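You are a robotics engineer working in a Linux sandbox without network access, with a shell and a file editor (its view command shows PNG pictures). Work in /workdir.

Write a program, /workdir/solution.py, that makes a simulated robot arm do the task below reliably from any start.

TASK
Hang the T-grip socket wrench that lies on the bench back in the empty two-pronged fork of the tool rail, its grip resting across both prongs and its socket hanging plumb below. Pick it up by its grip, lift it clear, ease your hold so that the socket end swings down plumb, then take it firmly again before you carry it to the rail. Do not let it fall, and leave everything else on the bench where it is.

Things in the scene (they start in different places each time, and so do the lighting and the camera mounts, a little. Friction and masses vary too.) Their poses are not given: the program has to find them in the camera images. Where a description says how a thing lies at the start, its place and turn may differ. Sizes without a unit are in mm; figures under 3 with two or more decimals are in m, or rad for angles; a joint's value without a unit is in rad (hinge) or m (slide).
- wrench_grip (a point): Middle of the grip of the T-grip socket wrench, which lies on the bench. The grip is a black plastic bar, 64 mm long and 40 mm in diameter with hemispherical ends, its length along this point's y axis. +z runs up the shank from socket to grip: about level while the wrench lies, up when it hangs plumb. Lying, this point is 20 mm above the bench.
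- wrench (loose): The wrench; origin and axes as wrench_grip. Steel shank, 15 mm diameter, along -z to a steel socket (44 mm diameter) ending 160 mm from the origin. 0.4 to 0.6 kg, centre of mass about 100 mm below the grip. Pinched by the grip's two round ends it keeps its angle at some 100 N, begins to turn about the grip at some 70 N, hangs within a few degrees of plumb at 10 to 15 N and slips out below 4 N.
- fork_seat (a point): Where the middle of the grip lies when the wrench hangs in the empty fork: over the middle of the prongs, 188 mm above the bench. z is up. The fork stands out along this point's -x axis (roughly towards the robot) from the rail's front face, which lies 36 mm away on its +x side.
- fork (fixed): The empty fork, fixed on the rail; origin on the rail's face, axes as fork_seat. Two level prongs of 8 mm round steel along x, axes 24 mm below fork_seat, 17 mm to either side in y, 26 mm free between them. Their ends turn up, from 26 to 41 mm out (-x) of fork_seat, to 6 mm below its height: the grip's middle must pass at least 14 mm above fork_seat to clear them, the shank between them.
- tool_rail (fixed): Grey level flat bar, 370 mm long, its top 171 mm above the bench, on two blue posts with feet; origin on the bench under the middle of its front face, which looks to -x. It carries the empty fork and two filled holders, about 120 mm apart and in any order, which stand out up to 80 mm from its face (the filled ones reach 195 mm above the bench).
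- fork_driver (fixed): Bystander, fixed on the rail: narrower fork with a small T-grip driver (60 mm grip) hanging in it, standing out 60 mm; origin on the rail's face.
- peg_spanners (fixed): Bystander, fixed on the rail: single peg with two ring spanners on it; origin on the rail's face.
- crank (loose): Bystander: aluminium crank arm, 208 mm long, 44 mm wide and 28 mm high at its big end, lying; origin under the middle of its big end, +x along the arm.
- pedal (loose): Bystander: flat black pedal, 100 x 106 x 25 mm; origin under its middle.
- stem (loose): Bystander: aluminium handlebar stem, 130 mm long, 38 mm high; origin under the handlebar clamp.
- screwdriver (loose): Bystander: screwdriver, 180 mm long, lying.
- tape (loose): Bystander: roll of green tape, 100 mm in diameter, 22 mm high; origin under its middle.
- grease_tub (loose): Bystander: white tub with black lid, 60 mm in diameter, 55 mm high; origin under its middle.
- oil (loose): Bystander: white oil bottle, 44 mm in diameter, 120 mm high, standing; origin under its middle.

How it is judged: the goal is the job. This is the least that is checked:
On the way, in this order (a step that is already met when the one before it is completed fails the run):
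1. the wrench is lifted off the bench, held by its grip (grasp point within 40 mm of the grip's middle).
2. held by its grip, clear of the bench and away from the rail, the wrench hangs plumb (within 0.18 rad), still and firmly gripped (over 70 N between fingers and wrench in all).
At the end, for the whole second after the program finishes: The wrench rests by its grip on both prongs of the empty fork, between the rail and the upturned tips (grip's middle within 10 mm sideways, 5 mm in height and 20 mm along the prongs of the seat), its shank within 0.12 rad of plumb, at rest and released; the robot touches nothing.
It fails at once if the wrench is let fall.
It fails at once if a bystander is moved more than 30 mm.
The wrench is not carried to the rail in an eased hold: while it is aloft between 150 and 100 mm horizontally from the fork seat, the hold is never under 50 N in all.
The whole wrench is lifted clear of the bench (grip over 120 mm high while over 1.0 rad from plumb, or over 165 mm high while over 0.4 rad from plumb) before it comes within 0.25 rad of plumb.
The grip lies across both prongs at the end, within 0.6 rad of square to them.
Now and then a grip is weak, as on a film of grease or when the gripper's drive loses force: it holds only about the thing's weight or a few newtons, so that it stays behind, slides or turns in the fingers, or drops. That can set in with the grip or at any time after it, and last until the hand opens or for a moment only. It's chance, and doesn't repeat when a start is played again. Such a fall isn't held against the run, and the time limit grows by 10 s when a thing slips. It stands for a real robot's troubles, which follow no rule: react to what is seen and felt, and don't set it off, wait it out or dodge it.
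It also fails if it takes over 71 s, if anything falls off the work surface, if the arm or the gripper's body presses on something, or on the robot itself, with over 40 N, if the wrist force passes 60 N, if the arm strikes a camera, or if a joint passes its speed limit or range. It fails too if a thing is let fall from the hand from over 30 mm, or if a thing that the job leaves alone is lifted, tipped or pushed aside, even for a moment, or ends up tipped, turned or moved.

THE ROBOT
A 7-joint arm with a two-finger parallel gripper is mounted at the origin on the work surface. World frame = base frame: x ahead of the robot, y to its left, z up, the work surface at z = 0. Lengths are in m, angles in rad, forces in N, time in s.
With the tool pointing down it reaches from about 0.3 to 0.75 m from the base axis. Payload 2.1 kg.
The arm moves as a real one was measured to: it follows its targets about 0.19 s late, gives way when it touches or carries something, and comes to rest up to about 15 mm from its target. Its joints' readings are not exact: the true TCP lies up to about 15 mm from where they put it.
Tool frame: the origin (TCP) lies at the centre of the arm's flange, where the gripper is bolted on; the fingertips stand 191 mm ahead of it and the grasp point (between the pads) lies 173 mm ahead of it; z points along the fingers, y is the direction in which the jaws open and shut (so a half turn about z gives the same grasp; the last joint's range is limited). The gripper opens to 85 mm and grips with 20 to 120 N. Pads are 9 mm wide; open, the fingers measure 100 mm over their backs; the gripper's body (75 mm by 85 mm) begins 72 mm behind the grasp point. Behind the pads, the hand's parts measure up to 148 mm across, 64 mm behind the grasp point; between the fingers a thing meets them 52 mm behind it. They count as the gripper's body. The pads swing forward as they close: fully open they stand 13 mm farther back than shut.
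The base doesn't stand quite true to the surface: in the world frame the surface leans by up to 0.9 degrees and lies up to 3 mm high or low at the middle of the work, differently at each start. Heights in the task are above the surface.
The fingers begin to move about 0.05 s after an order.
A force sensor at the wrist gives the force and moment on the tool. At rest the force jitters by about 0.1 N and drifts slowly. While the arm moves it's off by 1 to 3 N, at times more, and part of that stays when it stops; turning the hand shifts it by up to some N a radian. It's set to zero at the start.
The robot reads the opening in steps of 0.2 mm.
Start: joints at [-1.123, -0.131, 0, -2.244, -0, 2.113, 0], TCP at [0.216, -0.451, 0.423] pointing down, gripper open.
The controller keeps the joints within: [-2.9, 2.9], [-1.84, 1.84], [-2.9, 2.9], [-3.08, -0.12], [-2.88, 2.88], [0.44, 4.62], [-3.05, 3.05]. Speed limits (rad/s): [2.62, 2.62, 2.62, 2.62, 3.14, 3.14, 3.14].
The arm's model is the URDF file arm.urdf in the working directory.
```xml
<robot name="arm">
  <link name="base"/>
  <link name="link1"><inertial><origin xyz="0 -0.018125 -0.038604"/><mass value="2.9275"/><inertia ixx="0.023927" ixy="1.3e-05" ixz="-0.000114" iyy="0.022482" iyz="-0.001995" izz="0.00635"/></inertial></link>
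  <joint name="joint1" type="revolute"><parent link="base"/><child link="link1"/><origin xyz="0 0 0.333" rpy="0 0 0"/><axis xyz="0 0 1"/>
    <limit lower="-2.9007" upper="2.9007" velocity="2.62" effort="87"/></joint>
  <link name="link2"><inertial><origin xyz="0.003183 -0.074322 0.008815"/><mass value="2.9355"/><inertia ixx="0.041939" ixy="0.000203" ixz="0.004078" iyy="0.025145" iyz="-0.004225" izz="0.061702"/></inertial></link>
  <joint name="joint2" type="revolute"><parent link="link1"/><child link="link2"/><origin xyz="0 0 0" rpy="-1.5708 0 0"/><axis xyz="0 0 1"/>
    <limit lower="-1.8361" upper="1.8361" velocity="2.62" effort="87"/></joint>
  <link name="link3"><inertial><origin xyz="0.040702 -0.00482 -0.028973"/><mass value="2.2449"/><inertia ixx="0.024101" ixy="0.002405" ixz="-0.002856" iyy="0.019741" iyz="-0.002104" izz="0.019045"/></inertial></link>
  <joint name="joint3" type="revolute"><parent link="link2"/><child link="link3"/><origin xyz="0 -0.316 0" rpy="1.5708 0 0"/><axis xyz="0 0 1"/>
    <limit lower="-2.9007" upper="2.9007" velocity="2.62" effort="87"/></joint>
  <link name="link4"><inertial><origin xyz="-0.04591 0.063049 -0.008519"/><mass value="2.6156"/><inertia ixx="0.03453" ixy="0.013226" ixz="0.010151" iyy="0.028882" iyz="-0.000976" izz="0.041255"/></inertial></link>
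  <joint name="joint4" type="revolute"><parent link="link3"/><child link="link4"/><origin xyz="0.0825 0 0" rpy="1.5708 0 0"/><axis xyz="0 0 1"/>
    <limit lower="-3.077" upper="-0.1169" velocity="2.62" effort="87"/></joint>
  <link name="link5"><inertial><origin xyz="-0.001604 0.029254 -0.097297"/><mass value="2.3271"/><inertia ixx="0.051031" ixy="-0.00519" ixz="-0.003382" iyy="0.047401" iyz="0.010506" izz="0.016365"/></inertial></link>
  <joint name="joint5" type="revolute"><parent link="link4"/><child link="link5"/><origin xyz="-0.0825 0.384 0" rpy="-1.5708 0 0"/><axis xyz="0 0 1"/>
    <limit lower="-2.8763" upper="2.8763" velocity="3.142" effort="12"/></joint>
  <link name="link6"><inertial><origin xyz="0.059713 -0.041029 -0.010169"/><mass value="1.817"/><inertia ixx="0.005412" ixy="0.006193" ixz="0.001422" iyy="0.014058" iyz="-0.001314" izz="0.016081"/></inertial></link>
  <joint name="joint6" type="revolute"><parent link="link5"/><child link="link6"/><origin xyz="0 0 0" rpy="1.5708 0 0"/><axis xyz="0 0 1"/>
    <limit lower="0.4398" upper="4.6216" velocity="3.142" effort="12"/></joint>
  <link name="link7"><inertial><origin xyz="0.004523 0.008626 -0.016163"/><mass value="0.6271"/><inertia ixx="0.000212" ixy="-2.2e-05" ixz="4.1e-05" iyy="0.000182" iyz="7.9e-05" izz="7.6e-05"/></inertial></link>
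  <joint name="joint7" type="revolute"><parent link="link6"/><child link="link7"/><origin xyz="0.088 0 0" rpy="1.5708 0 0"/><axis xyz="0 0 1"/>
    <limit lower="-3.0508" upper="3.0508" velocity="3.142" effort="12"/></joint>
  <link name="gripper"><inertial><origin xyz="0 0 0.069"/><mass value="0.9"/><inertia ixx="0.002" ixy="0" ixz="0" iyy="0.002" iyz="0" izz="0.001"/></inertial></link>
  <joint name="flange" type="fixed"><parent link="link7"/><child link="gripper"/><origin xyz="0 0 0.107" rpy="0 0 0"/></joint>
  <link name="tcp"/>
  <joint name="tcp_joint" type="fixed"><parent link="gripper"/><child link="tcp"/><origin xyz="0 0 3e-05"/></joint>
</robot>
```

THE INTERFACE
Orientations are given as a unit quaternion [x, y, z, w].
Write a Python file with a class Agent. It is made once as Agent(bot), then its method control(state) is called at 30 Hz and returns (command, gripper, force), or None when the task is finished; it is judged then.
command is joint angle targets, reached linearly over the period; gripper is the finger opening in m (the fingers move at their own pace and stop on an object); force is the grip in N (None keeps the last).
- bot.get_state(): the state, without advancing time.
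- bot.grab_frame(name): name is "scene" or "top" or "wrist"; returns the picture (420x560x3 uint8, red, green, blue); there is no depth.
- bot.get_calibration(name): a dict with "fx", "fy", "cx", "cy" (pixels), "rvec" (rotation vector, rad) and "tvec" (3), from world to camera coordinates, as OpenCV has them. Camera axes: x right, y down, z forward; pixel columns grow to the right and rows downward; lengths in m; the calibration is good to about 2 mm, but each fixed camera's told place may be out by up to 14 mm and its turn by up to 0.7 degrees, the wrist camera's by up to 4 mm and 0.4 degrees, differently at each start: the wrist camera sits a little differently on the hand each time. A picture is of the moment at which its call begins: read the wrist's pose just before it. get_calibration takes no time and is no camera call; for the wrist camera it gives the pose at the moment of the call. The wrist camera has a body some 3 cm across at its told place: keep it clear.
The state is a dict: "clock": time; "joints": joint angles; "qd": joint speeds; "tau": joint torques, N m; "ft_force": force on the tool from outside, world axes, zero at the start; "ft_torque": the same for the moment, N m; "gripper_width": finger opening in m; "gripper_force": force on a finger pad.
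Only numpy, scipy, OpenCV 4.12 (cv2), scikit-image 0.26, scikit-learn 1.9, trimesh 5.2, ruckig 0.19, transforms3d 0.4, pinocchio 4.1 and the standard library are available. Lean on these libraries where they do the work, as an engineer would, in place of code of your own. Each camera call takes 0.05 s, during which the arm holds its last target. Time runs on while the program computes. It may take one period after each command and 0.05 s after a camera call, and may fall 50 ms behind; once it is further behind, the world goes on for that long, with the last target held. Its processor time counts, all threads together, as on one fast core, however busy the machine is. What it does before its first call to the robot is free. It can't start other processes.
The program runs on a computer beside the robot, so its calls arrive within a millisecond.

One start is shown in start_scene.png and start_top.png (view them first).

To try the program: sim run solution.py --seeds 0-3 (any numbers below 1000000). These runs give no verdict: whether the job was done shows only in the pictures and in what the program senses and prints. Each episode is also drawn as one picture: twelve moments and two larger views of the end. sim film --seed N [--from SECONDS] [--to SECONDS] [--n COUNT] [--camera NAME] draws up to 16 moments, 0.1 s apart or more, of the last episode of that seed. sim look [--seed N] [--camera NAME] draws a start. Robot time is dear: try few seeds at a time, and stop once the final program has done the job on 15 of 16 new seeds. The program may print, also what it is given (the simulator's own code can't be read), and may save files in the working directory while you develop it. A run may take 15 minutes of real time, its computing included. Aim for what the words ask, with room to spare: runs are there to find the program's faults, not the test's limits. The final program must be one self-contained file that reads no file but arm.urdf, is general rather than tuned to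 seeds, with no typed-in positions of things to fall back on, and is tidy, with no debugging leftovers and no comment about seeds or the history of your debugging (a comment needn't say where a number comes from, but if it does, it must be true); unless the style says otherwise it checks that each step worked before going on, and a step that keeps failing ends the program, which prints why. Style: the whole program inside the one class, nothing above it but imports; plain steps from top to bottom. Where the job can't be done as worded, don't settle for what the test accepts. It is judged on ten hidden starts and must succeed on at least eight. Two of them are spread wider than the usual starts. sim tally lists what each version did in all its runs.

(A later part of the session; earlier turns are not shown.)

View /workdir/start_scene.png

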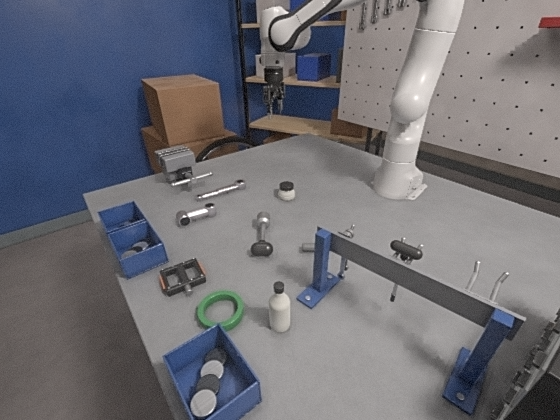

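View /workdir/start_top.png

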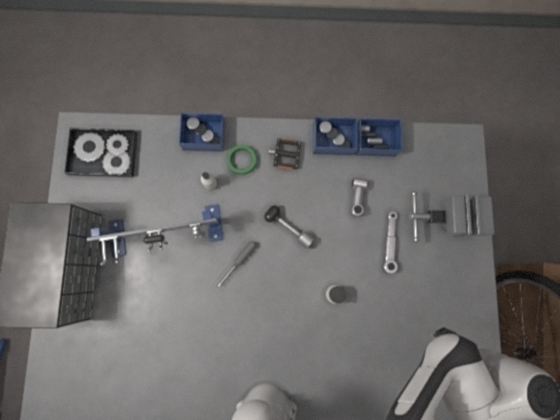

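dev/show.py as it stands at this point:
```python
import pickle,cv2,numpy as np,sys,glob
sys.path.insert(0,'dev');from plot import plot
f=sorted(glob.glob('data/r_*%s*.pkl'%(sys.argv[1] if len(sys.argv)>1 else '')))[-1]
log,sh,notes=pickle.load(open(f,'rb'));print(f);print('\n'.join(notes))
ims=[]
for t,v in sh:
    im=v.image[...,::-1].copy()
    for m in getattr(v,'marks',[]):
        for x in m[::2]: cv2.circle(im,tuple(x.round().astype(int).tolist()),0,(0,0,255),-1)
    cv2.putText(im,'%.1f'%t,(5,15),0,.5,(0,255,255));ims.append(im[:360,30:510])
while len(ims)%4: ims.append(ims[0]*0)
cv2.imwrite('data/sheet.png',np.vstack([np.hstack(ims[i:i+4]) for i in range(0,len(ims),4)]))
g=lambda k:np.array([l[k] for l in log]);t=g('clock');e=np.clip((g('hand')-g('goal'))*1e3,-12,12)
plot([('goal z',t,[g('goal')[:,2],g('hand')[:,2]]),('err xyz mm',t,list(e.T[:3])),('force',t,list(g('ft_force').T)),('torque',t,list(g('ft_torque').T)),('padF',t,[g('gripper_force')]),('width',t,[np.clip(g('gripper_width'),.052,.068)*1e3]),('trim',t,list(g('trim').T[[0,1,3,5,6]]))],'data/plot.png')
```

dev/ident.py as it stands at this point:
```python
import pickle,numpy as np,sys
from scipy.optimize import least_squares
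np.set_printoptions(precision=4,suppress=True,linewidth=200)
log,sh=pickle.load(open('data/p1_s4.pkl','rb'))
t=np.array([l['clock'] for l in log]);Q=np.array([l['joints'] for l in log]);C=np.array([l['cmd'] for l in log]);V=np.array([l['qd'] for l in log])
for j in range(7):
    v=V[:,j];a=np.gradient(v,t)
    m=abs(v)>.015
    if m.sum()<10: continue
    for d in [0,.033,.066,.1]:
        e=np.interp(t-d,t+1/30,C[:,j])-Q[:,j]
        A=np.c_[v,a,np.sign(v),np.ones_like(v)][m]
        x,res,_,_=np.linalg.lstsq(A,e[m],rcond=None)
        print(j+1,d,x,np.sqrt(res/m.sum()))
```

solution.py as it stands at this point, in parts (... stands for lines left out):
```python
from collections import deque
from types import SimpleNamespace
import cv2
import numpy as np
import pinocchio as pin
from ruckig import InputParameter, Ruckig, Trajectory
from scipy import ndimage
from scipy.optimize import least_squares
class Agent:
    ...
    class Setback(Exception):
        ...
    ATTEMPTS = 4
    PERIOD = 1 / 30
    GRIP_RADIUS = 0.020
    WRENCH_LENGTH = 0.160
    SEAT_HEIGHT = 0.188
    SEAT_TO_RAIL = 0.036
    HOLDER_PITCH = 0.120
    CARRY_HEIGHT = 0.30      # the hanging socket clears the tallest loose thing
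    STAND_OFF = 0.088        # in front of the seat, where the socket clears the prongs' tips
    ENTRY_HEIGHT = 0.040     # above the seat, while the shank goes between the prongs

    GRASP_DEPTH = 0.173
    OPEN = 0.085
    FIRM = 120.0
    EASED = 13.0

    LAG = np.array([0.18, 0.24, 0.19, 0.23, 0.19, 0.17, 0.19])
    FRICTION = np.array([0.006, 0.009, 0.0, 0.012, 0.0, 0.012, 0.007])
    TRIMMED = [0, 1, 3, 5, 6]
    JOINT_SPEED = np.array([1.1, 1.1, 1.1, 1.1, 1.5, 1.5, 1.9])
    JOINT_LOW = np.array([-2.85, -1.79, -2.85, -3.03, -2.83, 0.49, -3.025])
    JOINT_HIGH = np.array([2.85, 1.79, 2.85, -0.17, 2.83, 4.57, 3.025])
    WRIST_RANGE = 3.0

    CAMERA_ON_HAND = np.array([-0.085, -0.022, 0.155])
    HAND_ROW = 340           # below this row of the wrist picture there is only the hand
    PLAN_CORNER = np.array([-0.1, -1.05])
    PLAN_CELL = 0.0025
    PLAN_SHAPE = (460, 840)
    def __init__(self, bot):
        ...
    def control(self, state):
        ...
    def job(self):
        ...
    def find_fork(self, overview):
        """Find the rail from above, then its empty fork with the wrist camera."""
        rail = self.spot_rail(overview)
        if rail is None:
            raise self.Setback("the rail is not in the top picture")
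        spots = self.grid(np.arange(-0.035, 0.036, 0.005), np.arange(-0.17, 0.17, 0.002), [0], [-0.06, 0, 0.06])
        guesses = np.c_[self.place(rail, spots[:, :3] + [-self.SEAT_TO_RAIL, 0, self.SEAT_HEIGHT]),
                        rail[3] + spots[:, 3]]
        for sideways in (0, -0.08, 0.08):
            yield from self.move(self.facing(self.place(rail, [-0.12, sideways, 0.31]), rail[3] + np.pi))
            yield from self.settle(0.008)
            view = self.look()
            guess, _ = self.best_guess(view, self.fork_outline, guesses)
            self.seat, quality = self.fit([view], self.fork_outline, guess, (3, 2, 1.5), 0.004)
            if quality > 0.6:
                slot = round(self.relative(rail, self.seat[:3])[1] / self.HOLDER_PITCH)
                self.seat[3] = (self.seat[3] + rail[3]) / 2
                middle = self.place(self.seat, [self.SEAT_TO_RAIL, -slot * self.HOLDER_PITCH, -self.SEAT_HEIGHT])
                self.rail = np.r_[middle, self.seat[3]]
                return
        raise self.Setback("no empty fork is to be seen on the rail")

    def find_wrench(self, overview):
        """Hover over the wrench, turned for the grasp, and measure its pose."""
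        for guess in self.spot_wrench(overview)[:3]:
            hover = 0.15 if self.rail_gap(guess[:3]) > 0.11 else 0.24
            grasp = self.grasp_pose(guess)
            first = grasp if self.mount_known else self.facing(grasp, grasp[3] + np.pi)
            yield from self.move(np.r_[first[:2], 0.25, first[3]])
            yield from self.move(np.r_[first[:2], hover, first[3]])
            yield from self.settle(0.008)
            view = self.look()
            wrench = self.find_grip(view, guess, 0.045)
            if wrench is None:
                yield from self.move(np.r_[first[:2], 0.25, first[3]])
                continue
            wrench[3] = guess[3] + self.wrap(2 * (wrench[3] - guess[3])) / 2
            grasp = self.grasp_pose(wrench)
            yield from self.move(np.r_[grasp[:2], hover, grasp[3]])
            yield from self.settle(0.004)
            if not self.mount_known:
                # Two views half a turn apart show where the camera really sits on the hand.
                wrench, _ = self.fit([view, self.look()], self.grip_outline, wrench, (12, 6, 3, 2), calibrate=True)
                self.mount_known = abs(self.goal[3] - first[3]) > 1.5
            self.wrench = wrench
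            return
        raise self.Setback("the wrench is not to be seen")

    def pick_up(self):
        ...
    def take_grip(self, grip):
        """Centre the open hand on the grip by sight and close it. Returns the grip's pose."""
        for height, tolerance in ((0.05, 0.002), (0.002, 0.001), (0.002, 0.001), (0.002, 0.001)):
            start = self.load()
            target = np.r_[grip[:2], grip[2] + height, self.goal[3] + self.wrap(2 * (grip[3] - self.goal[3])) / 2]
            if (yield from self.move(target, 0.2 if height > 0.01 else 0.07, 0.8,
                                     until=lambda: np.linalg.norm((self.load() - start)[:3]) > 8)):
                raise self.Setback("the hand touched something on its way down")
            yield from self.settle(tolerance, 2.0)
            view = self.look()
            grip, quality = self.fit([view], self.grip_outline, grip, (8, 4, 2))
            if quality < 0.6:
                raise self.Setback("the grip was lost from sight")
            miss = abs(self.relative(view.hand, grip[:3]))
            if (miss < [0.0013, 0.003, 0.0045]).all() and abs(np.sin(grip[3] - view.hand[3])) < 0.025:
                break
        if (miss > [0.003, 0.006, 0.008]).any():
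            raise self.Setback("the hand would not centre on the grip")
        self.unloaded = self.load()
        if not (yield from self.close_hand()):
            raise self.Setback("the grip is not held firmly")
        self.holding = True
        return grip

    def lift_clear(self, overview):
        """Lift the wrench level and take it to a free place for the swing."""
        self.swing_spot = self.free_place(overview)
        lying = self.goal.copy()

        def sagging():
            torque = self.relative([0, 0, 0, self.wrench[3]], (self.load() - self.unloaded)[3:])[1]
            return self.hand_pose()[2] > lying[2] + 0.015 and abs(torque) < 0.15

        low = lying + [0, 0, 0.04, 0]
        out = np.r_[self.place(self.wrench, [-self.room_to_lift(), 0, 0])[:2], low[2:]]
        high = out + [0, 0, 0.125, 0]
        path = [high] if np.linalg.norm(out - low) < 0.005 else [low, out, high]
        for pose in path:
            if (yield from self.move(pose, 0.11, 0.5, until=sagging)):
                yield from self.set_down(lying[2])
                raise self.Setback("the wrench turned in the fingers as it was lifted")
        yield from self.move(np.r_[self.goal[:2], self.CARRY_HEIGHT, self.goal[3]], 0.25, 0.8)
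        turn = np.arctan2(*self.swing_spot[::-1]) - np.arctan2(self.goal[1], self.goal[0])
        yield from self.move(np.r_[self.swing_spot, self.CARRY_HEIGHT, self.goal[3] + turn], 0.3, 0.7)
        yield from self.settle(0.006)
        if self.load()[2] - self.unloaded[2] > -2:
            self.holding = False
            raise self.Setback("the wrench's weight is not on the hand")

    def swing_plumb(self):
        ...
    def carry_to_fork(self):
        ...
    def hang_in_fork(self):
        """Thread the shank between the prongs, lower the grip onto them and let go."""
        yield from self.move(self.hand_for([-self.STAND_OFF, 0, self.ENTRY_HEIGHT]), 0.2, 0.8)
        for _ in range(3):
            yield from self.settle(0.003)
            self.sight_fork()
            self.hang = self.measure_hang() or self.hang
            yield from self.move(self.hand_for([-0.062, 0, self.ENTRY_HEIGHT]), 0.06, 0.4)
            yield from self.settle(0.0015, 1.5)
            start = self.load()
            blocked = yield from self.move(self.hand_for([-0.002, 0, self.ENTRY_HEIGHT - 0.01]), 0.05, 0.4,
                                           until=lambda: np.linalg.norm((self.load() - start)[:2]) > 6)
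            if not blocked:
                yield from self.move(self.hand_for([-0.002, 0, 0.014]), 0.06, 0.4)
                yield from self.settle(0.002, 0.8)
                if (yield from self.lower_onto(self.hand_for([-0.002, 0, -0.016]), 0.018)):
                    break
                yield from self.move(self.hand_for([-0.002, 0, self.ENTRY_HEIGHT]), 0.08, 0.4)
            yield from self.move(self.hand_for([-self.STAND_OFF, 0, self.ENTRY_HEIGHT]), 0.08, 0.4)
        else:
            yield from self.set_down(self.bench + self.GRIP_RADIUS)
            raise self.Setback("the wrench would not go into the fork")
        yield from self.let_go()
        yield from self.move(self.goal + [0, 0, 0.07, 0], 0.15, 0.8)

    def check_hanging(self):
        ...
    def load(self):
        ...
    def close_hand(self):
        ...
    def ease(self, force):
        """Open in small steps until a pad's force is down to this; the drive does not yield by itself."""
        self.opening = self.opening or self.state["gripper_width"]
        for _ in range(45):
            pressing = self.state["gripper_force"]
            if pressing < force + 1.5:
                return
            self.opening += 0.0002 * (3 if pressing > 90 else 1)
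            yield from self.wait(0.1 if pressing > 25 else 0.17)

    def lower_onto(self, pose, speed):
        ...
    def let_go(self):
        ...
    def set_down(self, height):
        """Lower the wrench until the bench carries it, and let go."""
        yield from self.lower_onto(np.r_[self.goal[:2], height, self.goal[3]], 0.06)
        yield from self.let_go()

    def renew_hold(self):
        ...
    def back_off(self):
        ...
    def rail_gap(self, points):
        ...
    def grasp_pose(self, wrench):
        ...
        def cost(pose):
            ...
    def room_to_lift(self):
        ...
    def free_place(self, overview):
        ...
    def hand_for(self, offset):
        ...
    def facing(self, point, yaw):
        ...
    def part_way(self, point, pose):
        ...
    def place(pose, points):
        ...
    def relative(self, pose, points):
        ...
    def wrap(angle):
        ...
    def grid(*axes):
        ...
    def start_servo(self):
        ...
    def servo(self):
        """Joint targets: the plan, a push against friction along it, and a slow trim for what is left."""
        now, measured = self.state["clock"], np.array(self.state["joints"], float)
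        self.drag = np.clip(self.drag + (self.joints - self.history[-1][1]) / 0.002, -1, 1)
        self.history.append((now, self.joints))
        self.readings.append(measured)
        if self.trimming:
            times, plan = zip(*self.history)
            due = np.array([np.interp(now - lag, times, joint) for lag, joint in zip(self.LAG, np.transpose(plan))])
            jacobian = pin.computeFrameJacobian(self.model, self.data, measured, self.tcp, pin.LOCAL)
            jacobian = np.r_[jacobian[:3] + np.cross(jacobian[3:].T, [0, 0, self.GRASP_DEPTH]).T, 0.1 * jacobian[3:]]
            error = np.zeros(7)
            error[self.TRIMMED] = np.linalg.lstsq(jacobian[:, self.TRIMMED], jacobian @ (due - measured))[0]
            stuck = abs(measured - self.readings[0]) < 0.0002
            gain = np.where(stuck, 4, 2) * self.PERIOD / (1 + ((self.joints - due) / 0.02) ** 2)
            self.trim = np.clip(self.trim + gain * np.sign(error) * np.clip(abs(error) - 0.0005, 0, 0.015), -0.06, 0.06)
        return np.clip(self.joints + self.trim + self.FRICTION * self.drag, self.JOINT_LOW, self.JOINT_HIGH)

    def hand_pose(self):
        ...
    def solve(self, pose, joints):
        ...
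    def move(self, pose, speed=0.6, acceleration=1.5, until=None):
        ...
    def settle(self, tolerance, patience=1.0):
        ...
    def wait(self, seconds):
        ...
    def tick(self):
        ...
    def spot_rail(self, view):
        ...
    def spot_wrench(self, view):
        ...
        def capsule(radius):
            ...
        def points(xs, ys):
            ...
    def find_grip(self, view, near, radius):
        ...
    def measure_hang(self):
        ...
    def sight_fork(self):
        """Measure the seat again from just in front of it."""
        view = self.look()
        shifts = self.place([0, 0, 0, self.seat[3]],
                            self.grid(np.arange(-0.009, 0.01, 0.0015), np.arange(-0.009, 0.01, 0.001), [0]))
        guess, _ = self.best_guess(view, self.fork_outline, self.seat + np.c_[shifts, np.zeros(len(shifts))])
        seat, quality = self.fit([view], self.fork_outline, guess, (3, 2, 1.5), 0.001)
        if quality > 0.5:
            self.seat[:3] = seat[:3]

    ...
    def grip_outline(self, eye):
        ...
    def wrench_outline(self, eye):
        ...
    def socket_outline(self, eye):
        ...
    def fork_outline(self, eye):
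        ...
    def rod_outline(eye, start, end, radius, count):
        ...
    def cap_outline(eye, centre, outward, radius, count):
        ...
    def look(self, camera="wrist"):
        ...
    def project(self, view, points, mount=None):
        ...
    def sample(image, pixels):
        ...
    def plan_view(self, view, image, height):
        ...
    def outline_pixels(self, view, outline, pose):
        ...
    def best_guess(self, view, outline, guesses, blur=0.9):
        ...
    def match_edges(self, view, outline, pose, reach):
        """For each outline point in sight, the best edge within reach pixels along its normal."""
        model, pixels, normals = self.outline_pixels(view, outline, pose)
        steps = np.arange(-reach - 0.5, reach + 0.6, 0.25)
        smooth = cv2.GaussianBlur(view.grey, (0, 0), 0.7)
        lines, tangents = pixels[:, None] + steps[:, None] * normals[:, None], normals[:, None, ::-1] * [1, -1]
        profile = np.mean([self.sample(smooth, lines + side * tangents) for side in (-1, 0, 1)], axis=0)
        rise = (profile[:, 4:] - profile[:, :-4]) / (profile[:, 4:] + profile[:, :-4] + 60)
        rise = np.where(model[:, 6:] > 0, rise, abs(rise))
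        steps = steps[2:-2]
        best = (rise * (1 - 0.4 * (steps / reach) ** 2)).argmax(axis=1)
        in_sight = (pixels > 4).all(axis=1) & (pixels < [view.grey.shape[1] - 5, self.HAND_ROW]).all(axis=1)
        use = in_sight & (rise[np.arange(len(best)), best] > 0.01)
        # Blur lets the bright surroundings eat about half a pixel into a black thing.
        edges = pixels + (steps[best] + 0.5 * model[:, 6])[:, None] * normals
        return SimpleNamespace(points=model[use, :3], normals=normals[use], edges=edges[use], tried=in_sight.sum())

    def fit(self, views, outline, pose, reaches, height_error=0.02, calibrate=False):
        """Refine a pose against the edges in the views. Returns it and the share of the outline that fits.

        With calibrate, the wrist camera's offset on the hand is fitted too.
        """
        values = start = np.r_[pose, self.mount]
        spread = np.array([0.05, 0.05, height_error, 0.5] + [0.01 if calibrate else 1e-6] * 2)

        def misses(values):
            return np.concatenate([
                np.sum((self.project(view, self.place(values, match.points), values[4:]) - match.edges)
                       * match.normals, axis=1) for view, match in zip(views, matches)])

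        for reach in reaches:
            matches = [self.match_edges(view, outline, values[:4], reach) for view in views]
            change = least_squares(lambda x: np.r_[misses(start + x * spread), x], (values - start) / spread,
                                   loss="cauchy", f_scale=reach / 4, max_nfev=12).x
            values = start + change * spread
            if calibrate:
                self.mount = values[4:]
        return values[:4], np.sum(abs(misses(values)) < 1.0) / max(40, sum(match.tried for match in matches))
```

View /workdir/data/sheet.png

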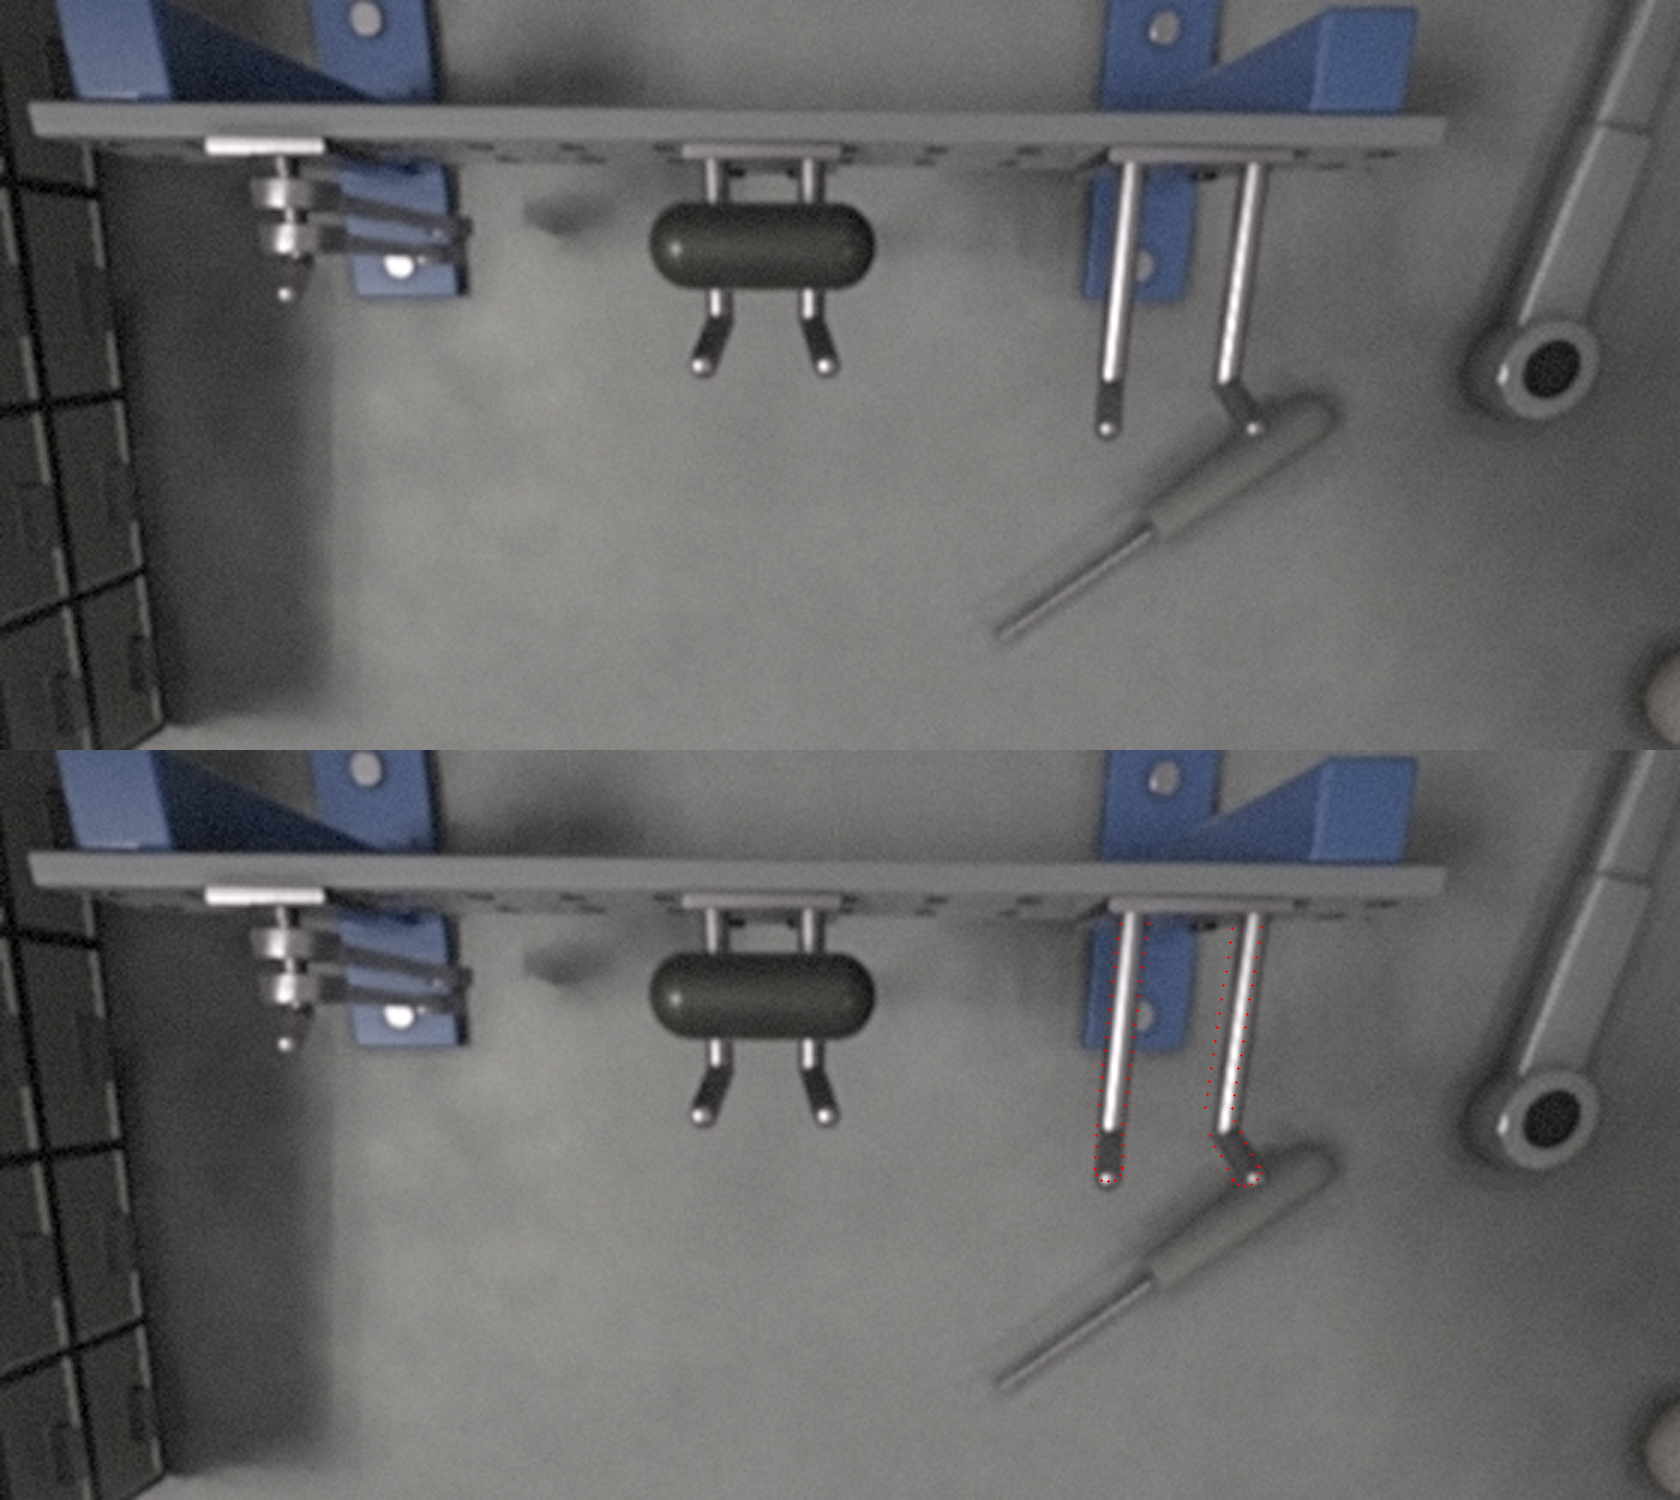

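```bash
cd /workdir; python - <<'E'
s=open('solution.py').read()
def rep(a,b):
    global s
    assert s.count(a)==1,a
    s=s.replace(a,b)
rep('''        best = (rise * (1 - 0.4 * (steps / reach) ** 2)).argmax(axis=1)
''','''        strongest = (rise * (1 - 0.4 * (steps / reach) ** 2)).argmax(axis=1)
        # Steel shows highlights inside its outline, so there the outermost edge counts.
        peaks = (rise == ndimage.maximum_filter1d(rise, 5, axis=1)) & (rise > 0.015)
        peaks[:, [0, -1]] = False
        outermost = (peaks * np.arange(len(steps))).max(axis=1)
        best = np.where((model[:, 6] == 0) & (outermost > 0), outermost, strongest)
''')
rep('''        for reach in reaches:
            matches = [self.match_edges(view, outline, values[:4], reach) for view in views]
            change = least_squares(lambda x: np.r_[misses(start + x * spread), x], (values - start) / spread,
                                   loss="cauchy", f_scale=reach / 4, max_nfev=12).x
            values = start + change * spread
''','''        def costs(change):
            miss, usual = misses(start + change * spread), reach / 4
            return np.r_[np.sign(miss) * usual * np.sqrt(np.log1p((miss / usual) ** 2)), change]

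        for reach in reaches:
            matches = [self.match_edges(view, outline, values[:4], reach) for view in views]
            values = start + spread * least_squares(costs, (values - start) / spread, max_nfev=12).x
''')
rep('''        self.drag = np.clip(self.drag + (self.joints - self.history[-1][1]) / 0.002, -1, 1)
''','''        self.drag = np.clip(self.drag + 8 * (self.joints - self.history[-1][1]), -self.FRICTION, self.FRICTION)
''')
rep('''            self.trim = np.clip(self.trim + gain * np.sign(error) * np.clip(abs(error) - 0.0005, 0, 0.015), -0.06, 0.06)
        return np.clip(self.joints + self.trim + self.FRICTION * self.drag,''','''            wanted = self.drag + gain * np.sign(error) * np.clip(abs(error) - 0.0005, 0, 0.015)
            self.drag = np.clip(wanted, -self.FRICTION, self.FRICTION)
            self.trim = np.clip(self.trim + wanted - self.drag, -0.05, 0.05)
        return np.clip(self.joints + self.trim + self.drag,''')
rep("[0.006, 0.009, 0.0, 0.012, 0.0, 0.012, 0.007]","[0.007, 0.012, 0.0, 0.016, 0.0, 0.017, 0.009]")
rep('''            torque = self.relative([0, 0, 0, self.wrench[3]], (self.load() - self.unloaded)[3:])[1]
            return self.hand_pose()[2] > lying[2] + 0.015 and abs(torque) < 0.15
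''','''            force, moment = self.relative([0, 0, 0, self.wrench[3]], (self.load() - self.unloaded).reshape(2, 3))
            return self.hand_pose()[2] > lying[2] + 0.035 and abs(moment[1] + 0.08 * force[0]) < 0.15
''')
rep("low = lying + [0, 0, 0.04, 0]","low = lying + [0, 0, 0.045, 0]")
rep('''            yield from self.move(np.r_[first[:2], hover, first[3]])
''','''            yield from self.move(np.r_[first[:2], hover, first[3]], 0.25, 0.7)
''')
rep("self.move(target, 0.2 if height > 0.01 else 0.07, 0.8,","self.move(target, 0.15 if height > 0.01 else 0.07, 0.4,")
rep('''np.arange(-0.009, 0.01, 0.0015), np.arange(-0.009, 0.01, 0.001)''','''np.arange(-0.012, 0.013, 0.0015), np.arange(-0.012, 0.013, 0.001)''')
rep("guess, (3, 2, 1.5), 0.001)","guess, (3, 2.5, 2), 0.005)")
rep("guess, (3, 2, 1.5), 0.004)","guess, (3, 2.5, 2), 0.005)")
rep("[-0.002, 0, 0.014]","[-0.002, 0, 0.016]");rep("[-0.002, 0, -0.016]), 0.018","[-0.002, 0, -0.026]), 0.022")
rep('''        self.opening = self.opening or self.state["gripper_width"]
        for _ in range(45):''','''        self.opening = self.opening or self.state["gripper_width"]
        for _ in range(45):''')
rep('''self.opening += 0.0002 * (3 if pressing > 90 else 1)''','''self.opening += 0.0002 * (3 if pressing > 90 else 2 if pressing > 40 else 1)''')
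rep('''        yield from self.lower_onto(np.r_[self.goal[:2], height, self.goal[3]], 0.06)
        yield from self.let_go()
''','''        yield from self.lower_onto(np.r_[self.goal[:2], height, self.goal[3]], 0.06)
        yield from self.let_go()
''')
open('solution.py','w').write(s)
E
cat > dev/t4.py <<'E'
import sys;sys.path.insert(0,'.')
from solution import *
import pickle,glob
np.set_printoptions(precision=4,suppress=True,linewidth=200)
a=Agent(None)
def mk(s):
    a.bot=SimpleNamespace(get_calibration=lambda n:s[2],grab_frame=lambda n:s[3]);a.hand_pose=lambda:s[4];return a.look()
_,s4=pickle.load(open('data/p1_s4.pkl','rb'))
log,sh,n=pickle.load(open(sorted(glob.glob('data/r_*'))[0],'rb'));v=sh[1][1];v.grey=v.image.mean(2,dtype=np.float32)
for v,p in ((mk(s4[3]),[.5425,.259,.188,.02]),(mk(s4[4]),[.5425,.259,.188,.02]),(v,[.5225,.151,.188,.1])):
    for dy in (-.001,0,.001): print(a.fit([v],a.fork_outline,np.array(p)+[0,dy,0,0],(3,2.5,2),.005))
E
python dev/t4.py; echo 69 > dev/limit;  sim run dev/dbg.py --seeds 5; python dev/show.py
```

View /workdir/data/plot.png

View /workdir/data/sheet.png

```text
(array([0.5435, 0.2587, 0.1934, 0.022 ]), np.float64(0.9))
(array([0.5435, 0.2587, 0.1932, 0.0219]), np.float64(0.8888888888888888))
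(array([0.5435, 0.2587, 0.1933, 0.0224]), np.float64(0.9))
(array([0.5435, 0.2587, 0.1948, 0.0227]), np.float64(0.8555555555555555))
(array([0.5435, 0.2588, 0.1945, 0.0231]), np.float64(0.8666666666666667))
(array([0.5435, 0.2588, 0.1947, 0.0227]), np.float64(0.8666666666666667))
(array([0.5218, 0.1522, 0.1892, 0.0644]), np.float64(0.7888888888888889))
(array([0.5216, 0.1516, 0.1878, 0.0603]), np.float64(0.7444444444444445))
(array([0.5219, 0.1523, 0.1894, 0.0643]), np.float64(0.7888888888888889))
seed 5: ran (42.17 s, 0.9 s of it while the program computed)
  peaks (forces smoothed over 0.04 s; joint_speed as a share of its limit): {'wrist_N': 7.38, 'joint_speed': 0.6}
  printed:
    The wrench hangs in the fork after 40.8 s.
    TAG 1799219279_7999
seed 5 drawn, picture: /workdir/pics/film_8_5.png
1 run
data/r_1799219279_7999.pkl
  0.0 >find_fork
  3.1 guess fork_outline 0.43
  3.1 fit fork_outline [0.5216 0.1525 0.1898 0.0628] q0.76 inhand [ -96.   126.3 -111.9] -0.033 
  3.1 >find_wrench
  8.7 guess grip_outline 0.65
  8.7 fit grip_outline [ 0.5229 -0.2913  0.0146 -0.2757] q1.00 inhand [ -13.8    9.7 -122.4] 0.005 
 11.2 fit grip_outline [ 0.5223 -0.2917  0.0143 -0.272 ] q1.00 inhand [  -0.6    1.7 -135.8] 0.030 [0.4106 0.6332]
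 11.2 >pick_up
 14.0 fit grip_outline [ 0.522  -0.2912  0.016  -0.271 ] q1.00 inhand [ -1.7   0.6 -47.8] -0.000 
 17.1 fit grip_outline [ 0.5218 -0.2908  0.0172 -0.272 ] q0.98 inhand [-1.5  0.6  0.8] -0.001 
 17.6 fit grip_outline [ 0.5216 -0.2908  0.0175 -0.2671] q0.98 inhand [-0.1  0.2  0.2] 0.004 
 18.2 >lift_clear
 22.5 >swing_plumb
 24.7 fit grip_outline [ 0.5181 -0.3191  0.2981 -0.3153] q0.93 inhand [-3.3  0.1 -1.7] -0.000 
 24.7 guess socket_outline 0.54
 24.7 hang namespace(grip=array([-0.0033,  0.0001, -0.0017]), lean=array([0.0621, 0.0138])) F12.4 w0.0628
 25.6 fit grip_outline [ 0.5181 -0.3191  0.2982 -0.3175] q0.93 inhand [-3.3  0.  -1.5] -0.002 
 25.6 guess socket_outline 0.51
 25.6 hang namespace(grip=array([-0.0033,  0.    , -0.0015]), lean=array([0.0069, 0.0138])) F9.6 w0.0630
 26.1 fit grip_outline [ 0.5178 -0.3189  0.2961 -0.3129] q0.97 inhand [-3.4  0.1 -3.3] 0.002 
 26.1 guess socket_outline 0.53
 26.1 hang namespace(grip=array([-0.0034,  0.0001, -0.0033]), lean=array([0.    , 0.0138])) F128.9 w0.0579
 26.1 >carry_to_fork
 28.7 >hang_in_fork
 30.5 guess fork_outline 0.55
 30.5 fit fork_outline [0.5236 0.1541 0.1941 0.1077] q0.71 inhand [-90.3  -1.1 -38.3] 0.023 
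 30.5 fit grip_outline [0.4362 0.1458 0.2288 3.225 ] q0.95 inhand [-3.2  0.  -3.4] -0.001 
 30.5 guess socket_outline 0.70
 30.5 hang namespace(grip=array([-0.0032,  0.    , -0.0034]), lean=array([0.    , 0.0138])) F128.9 w0.0579
 35.7 >lower_onto
 36.7 >let_go
 40.2 >check_hanging
 40.8 guess grip_outline 0.61
 40.8 fit grip_outline [0.5239 0.15   0.1888 0.0665] q1.00 inhand [ -5.2   4.6 -92.5] -0.019
```

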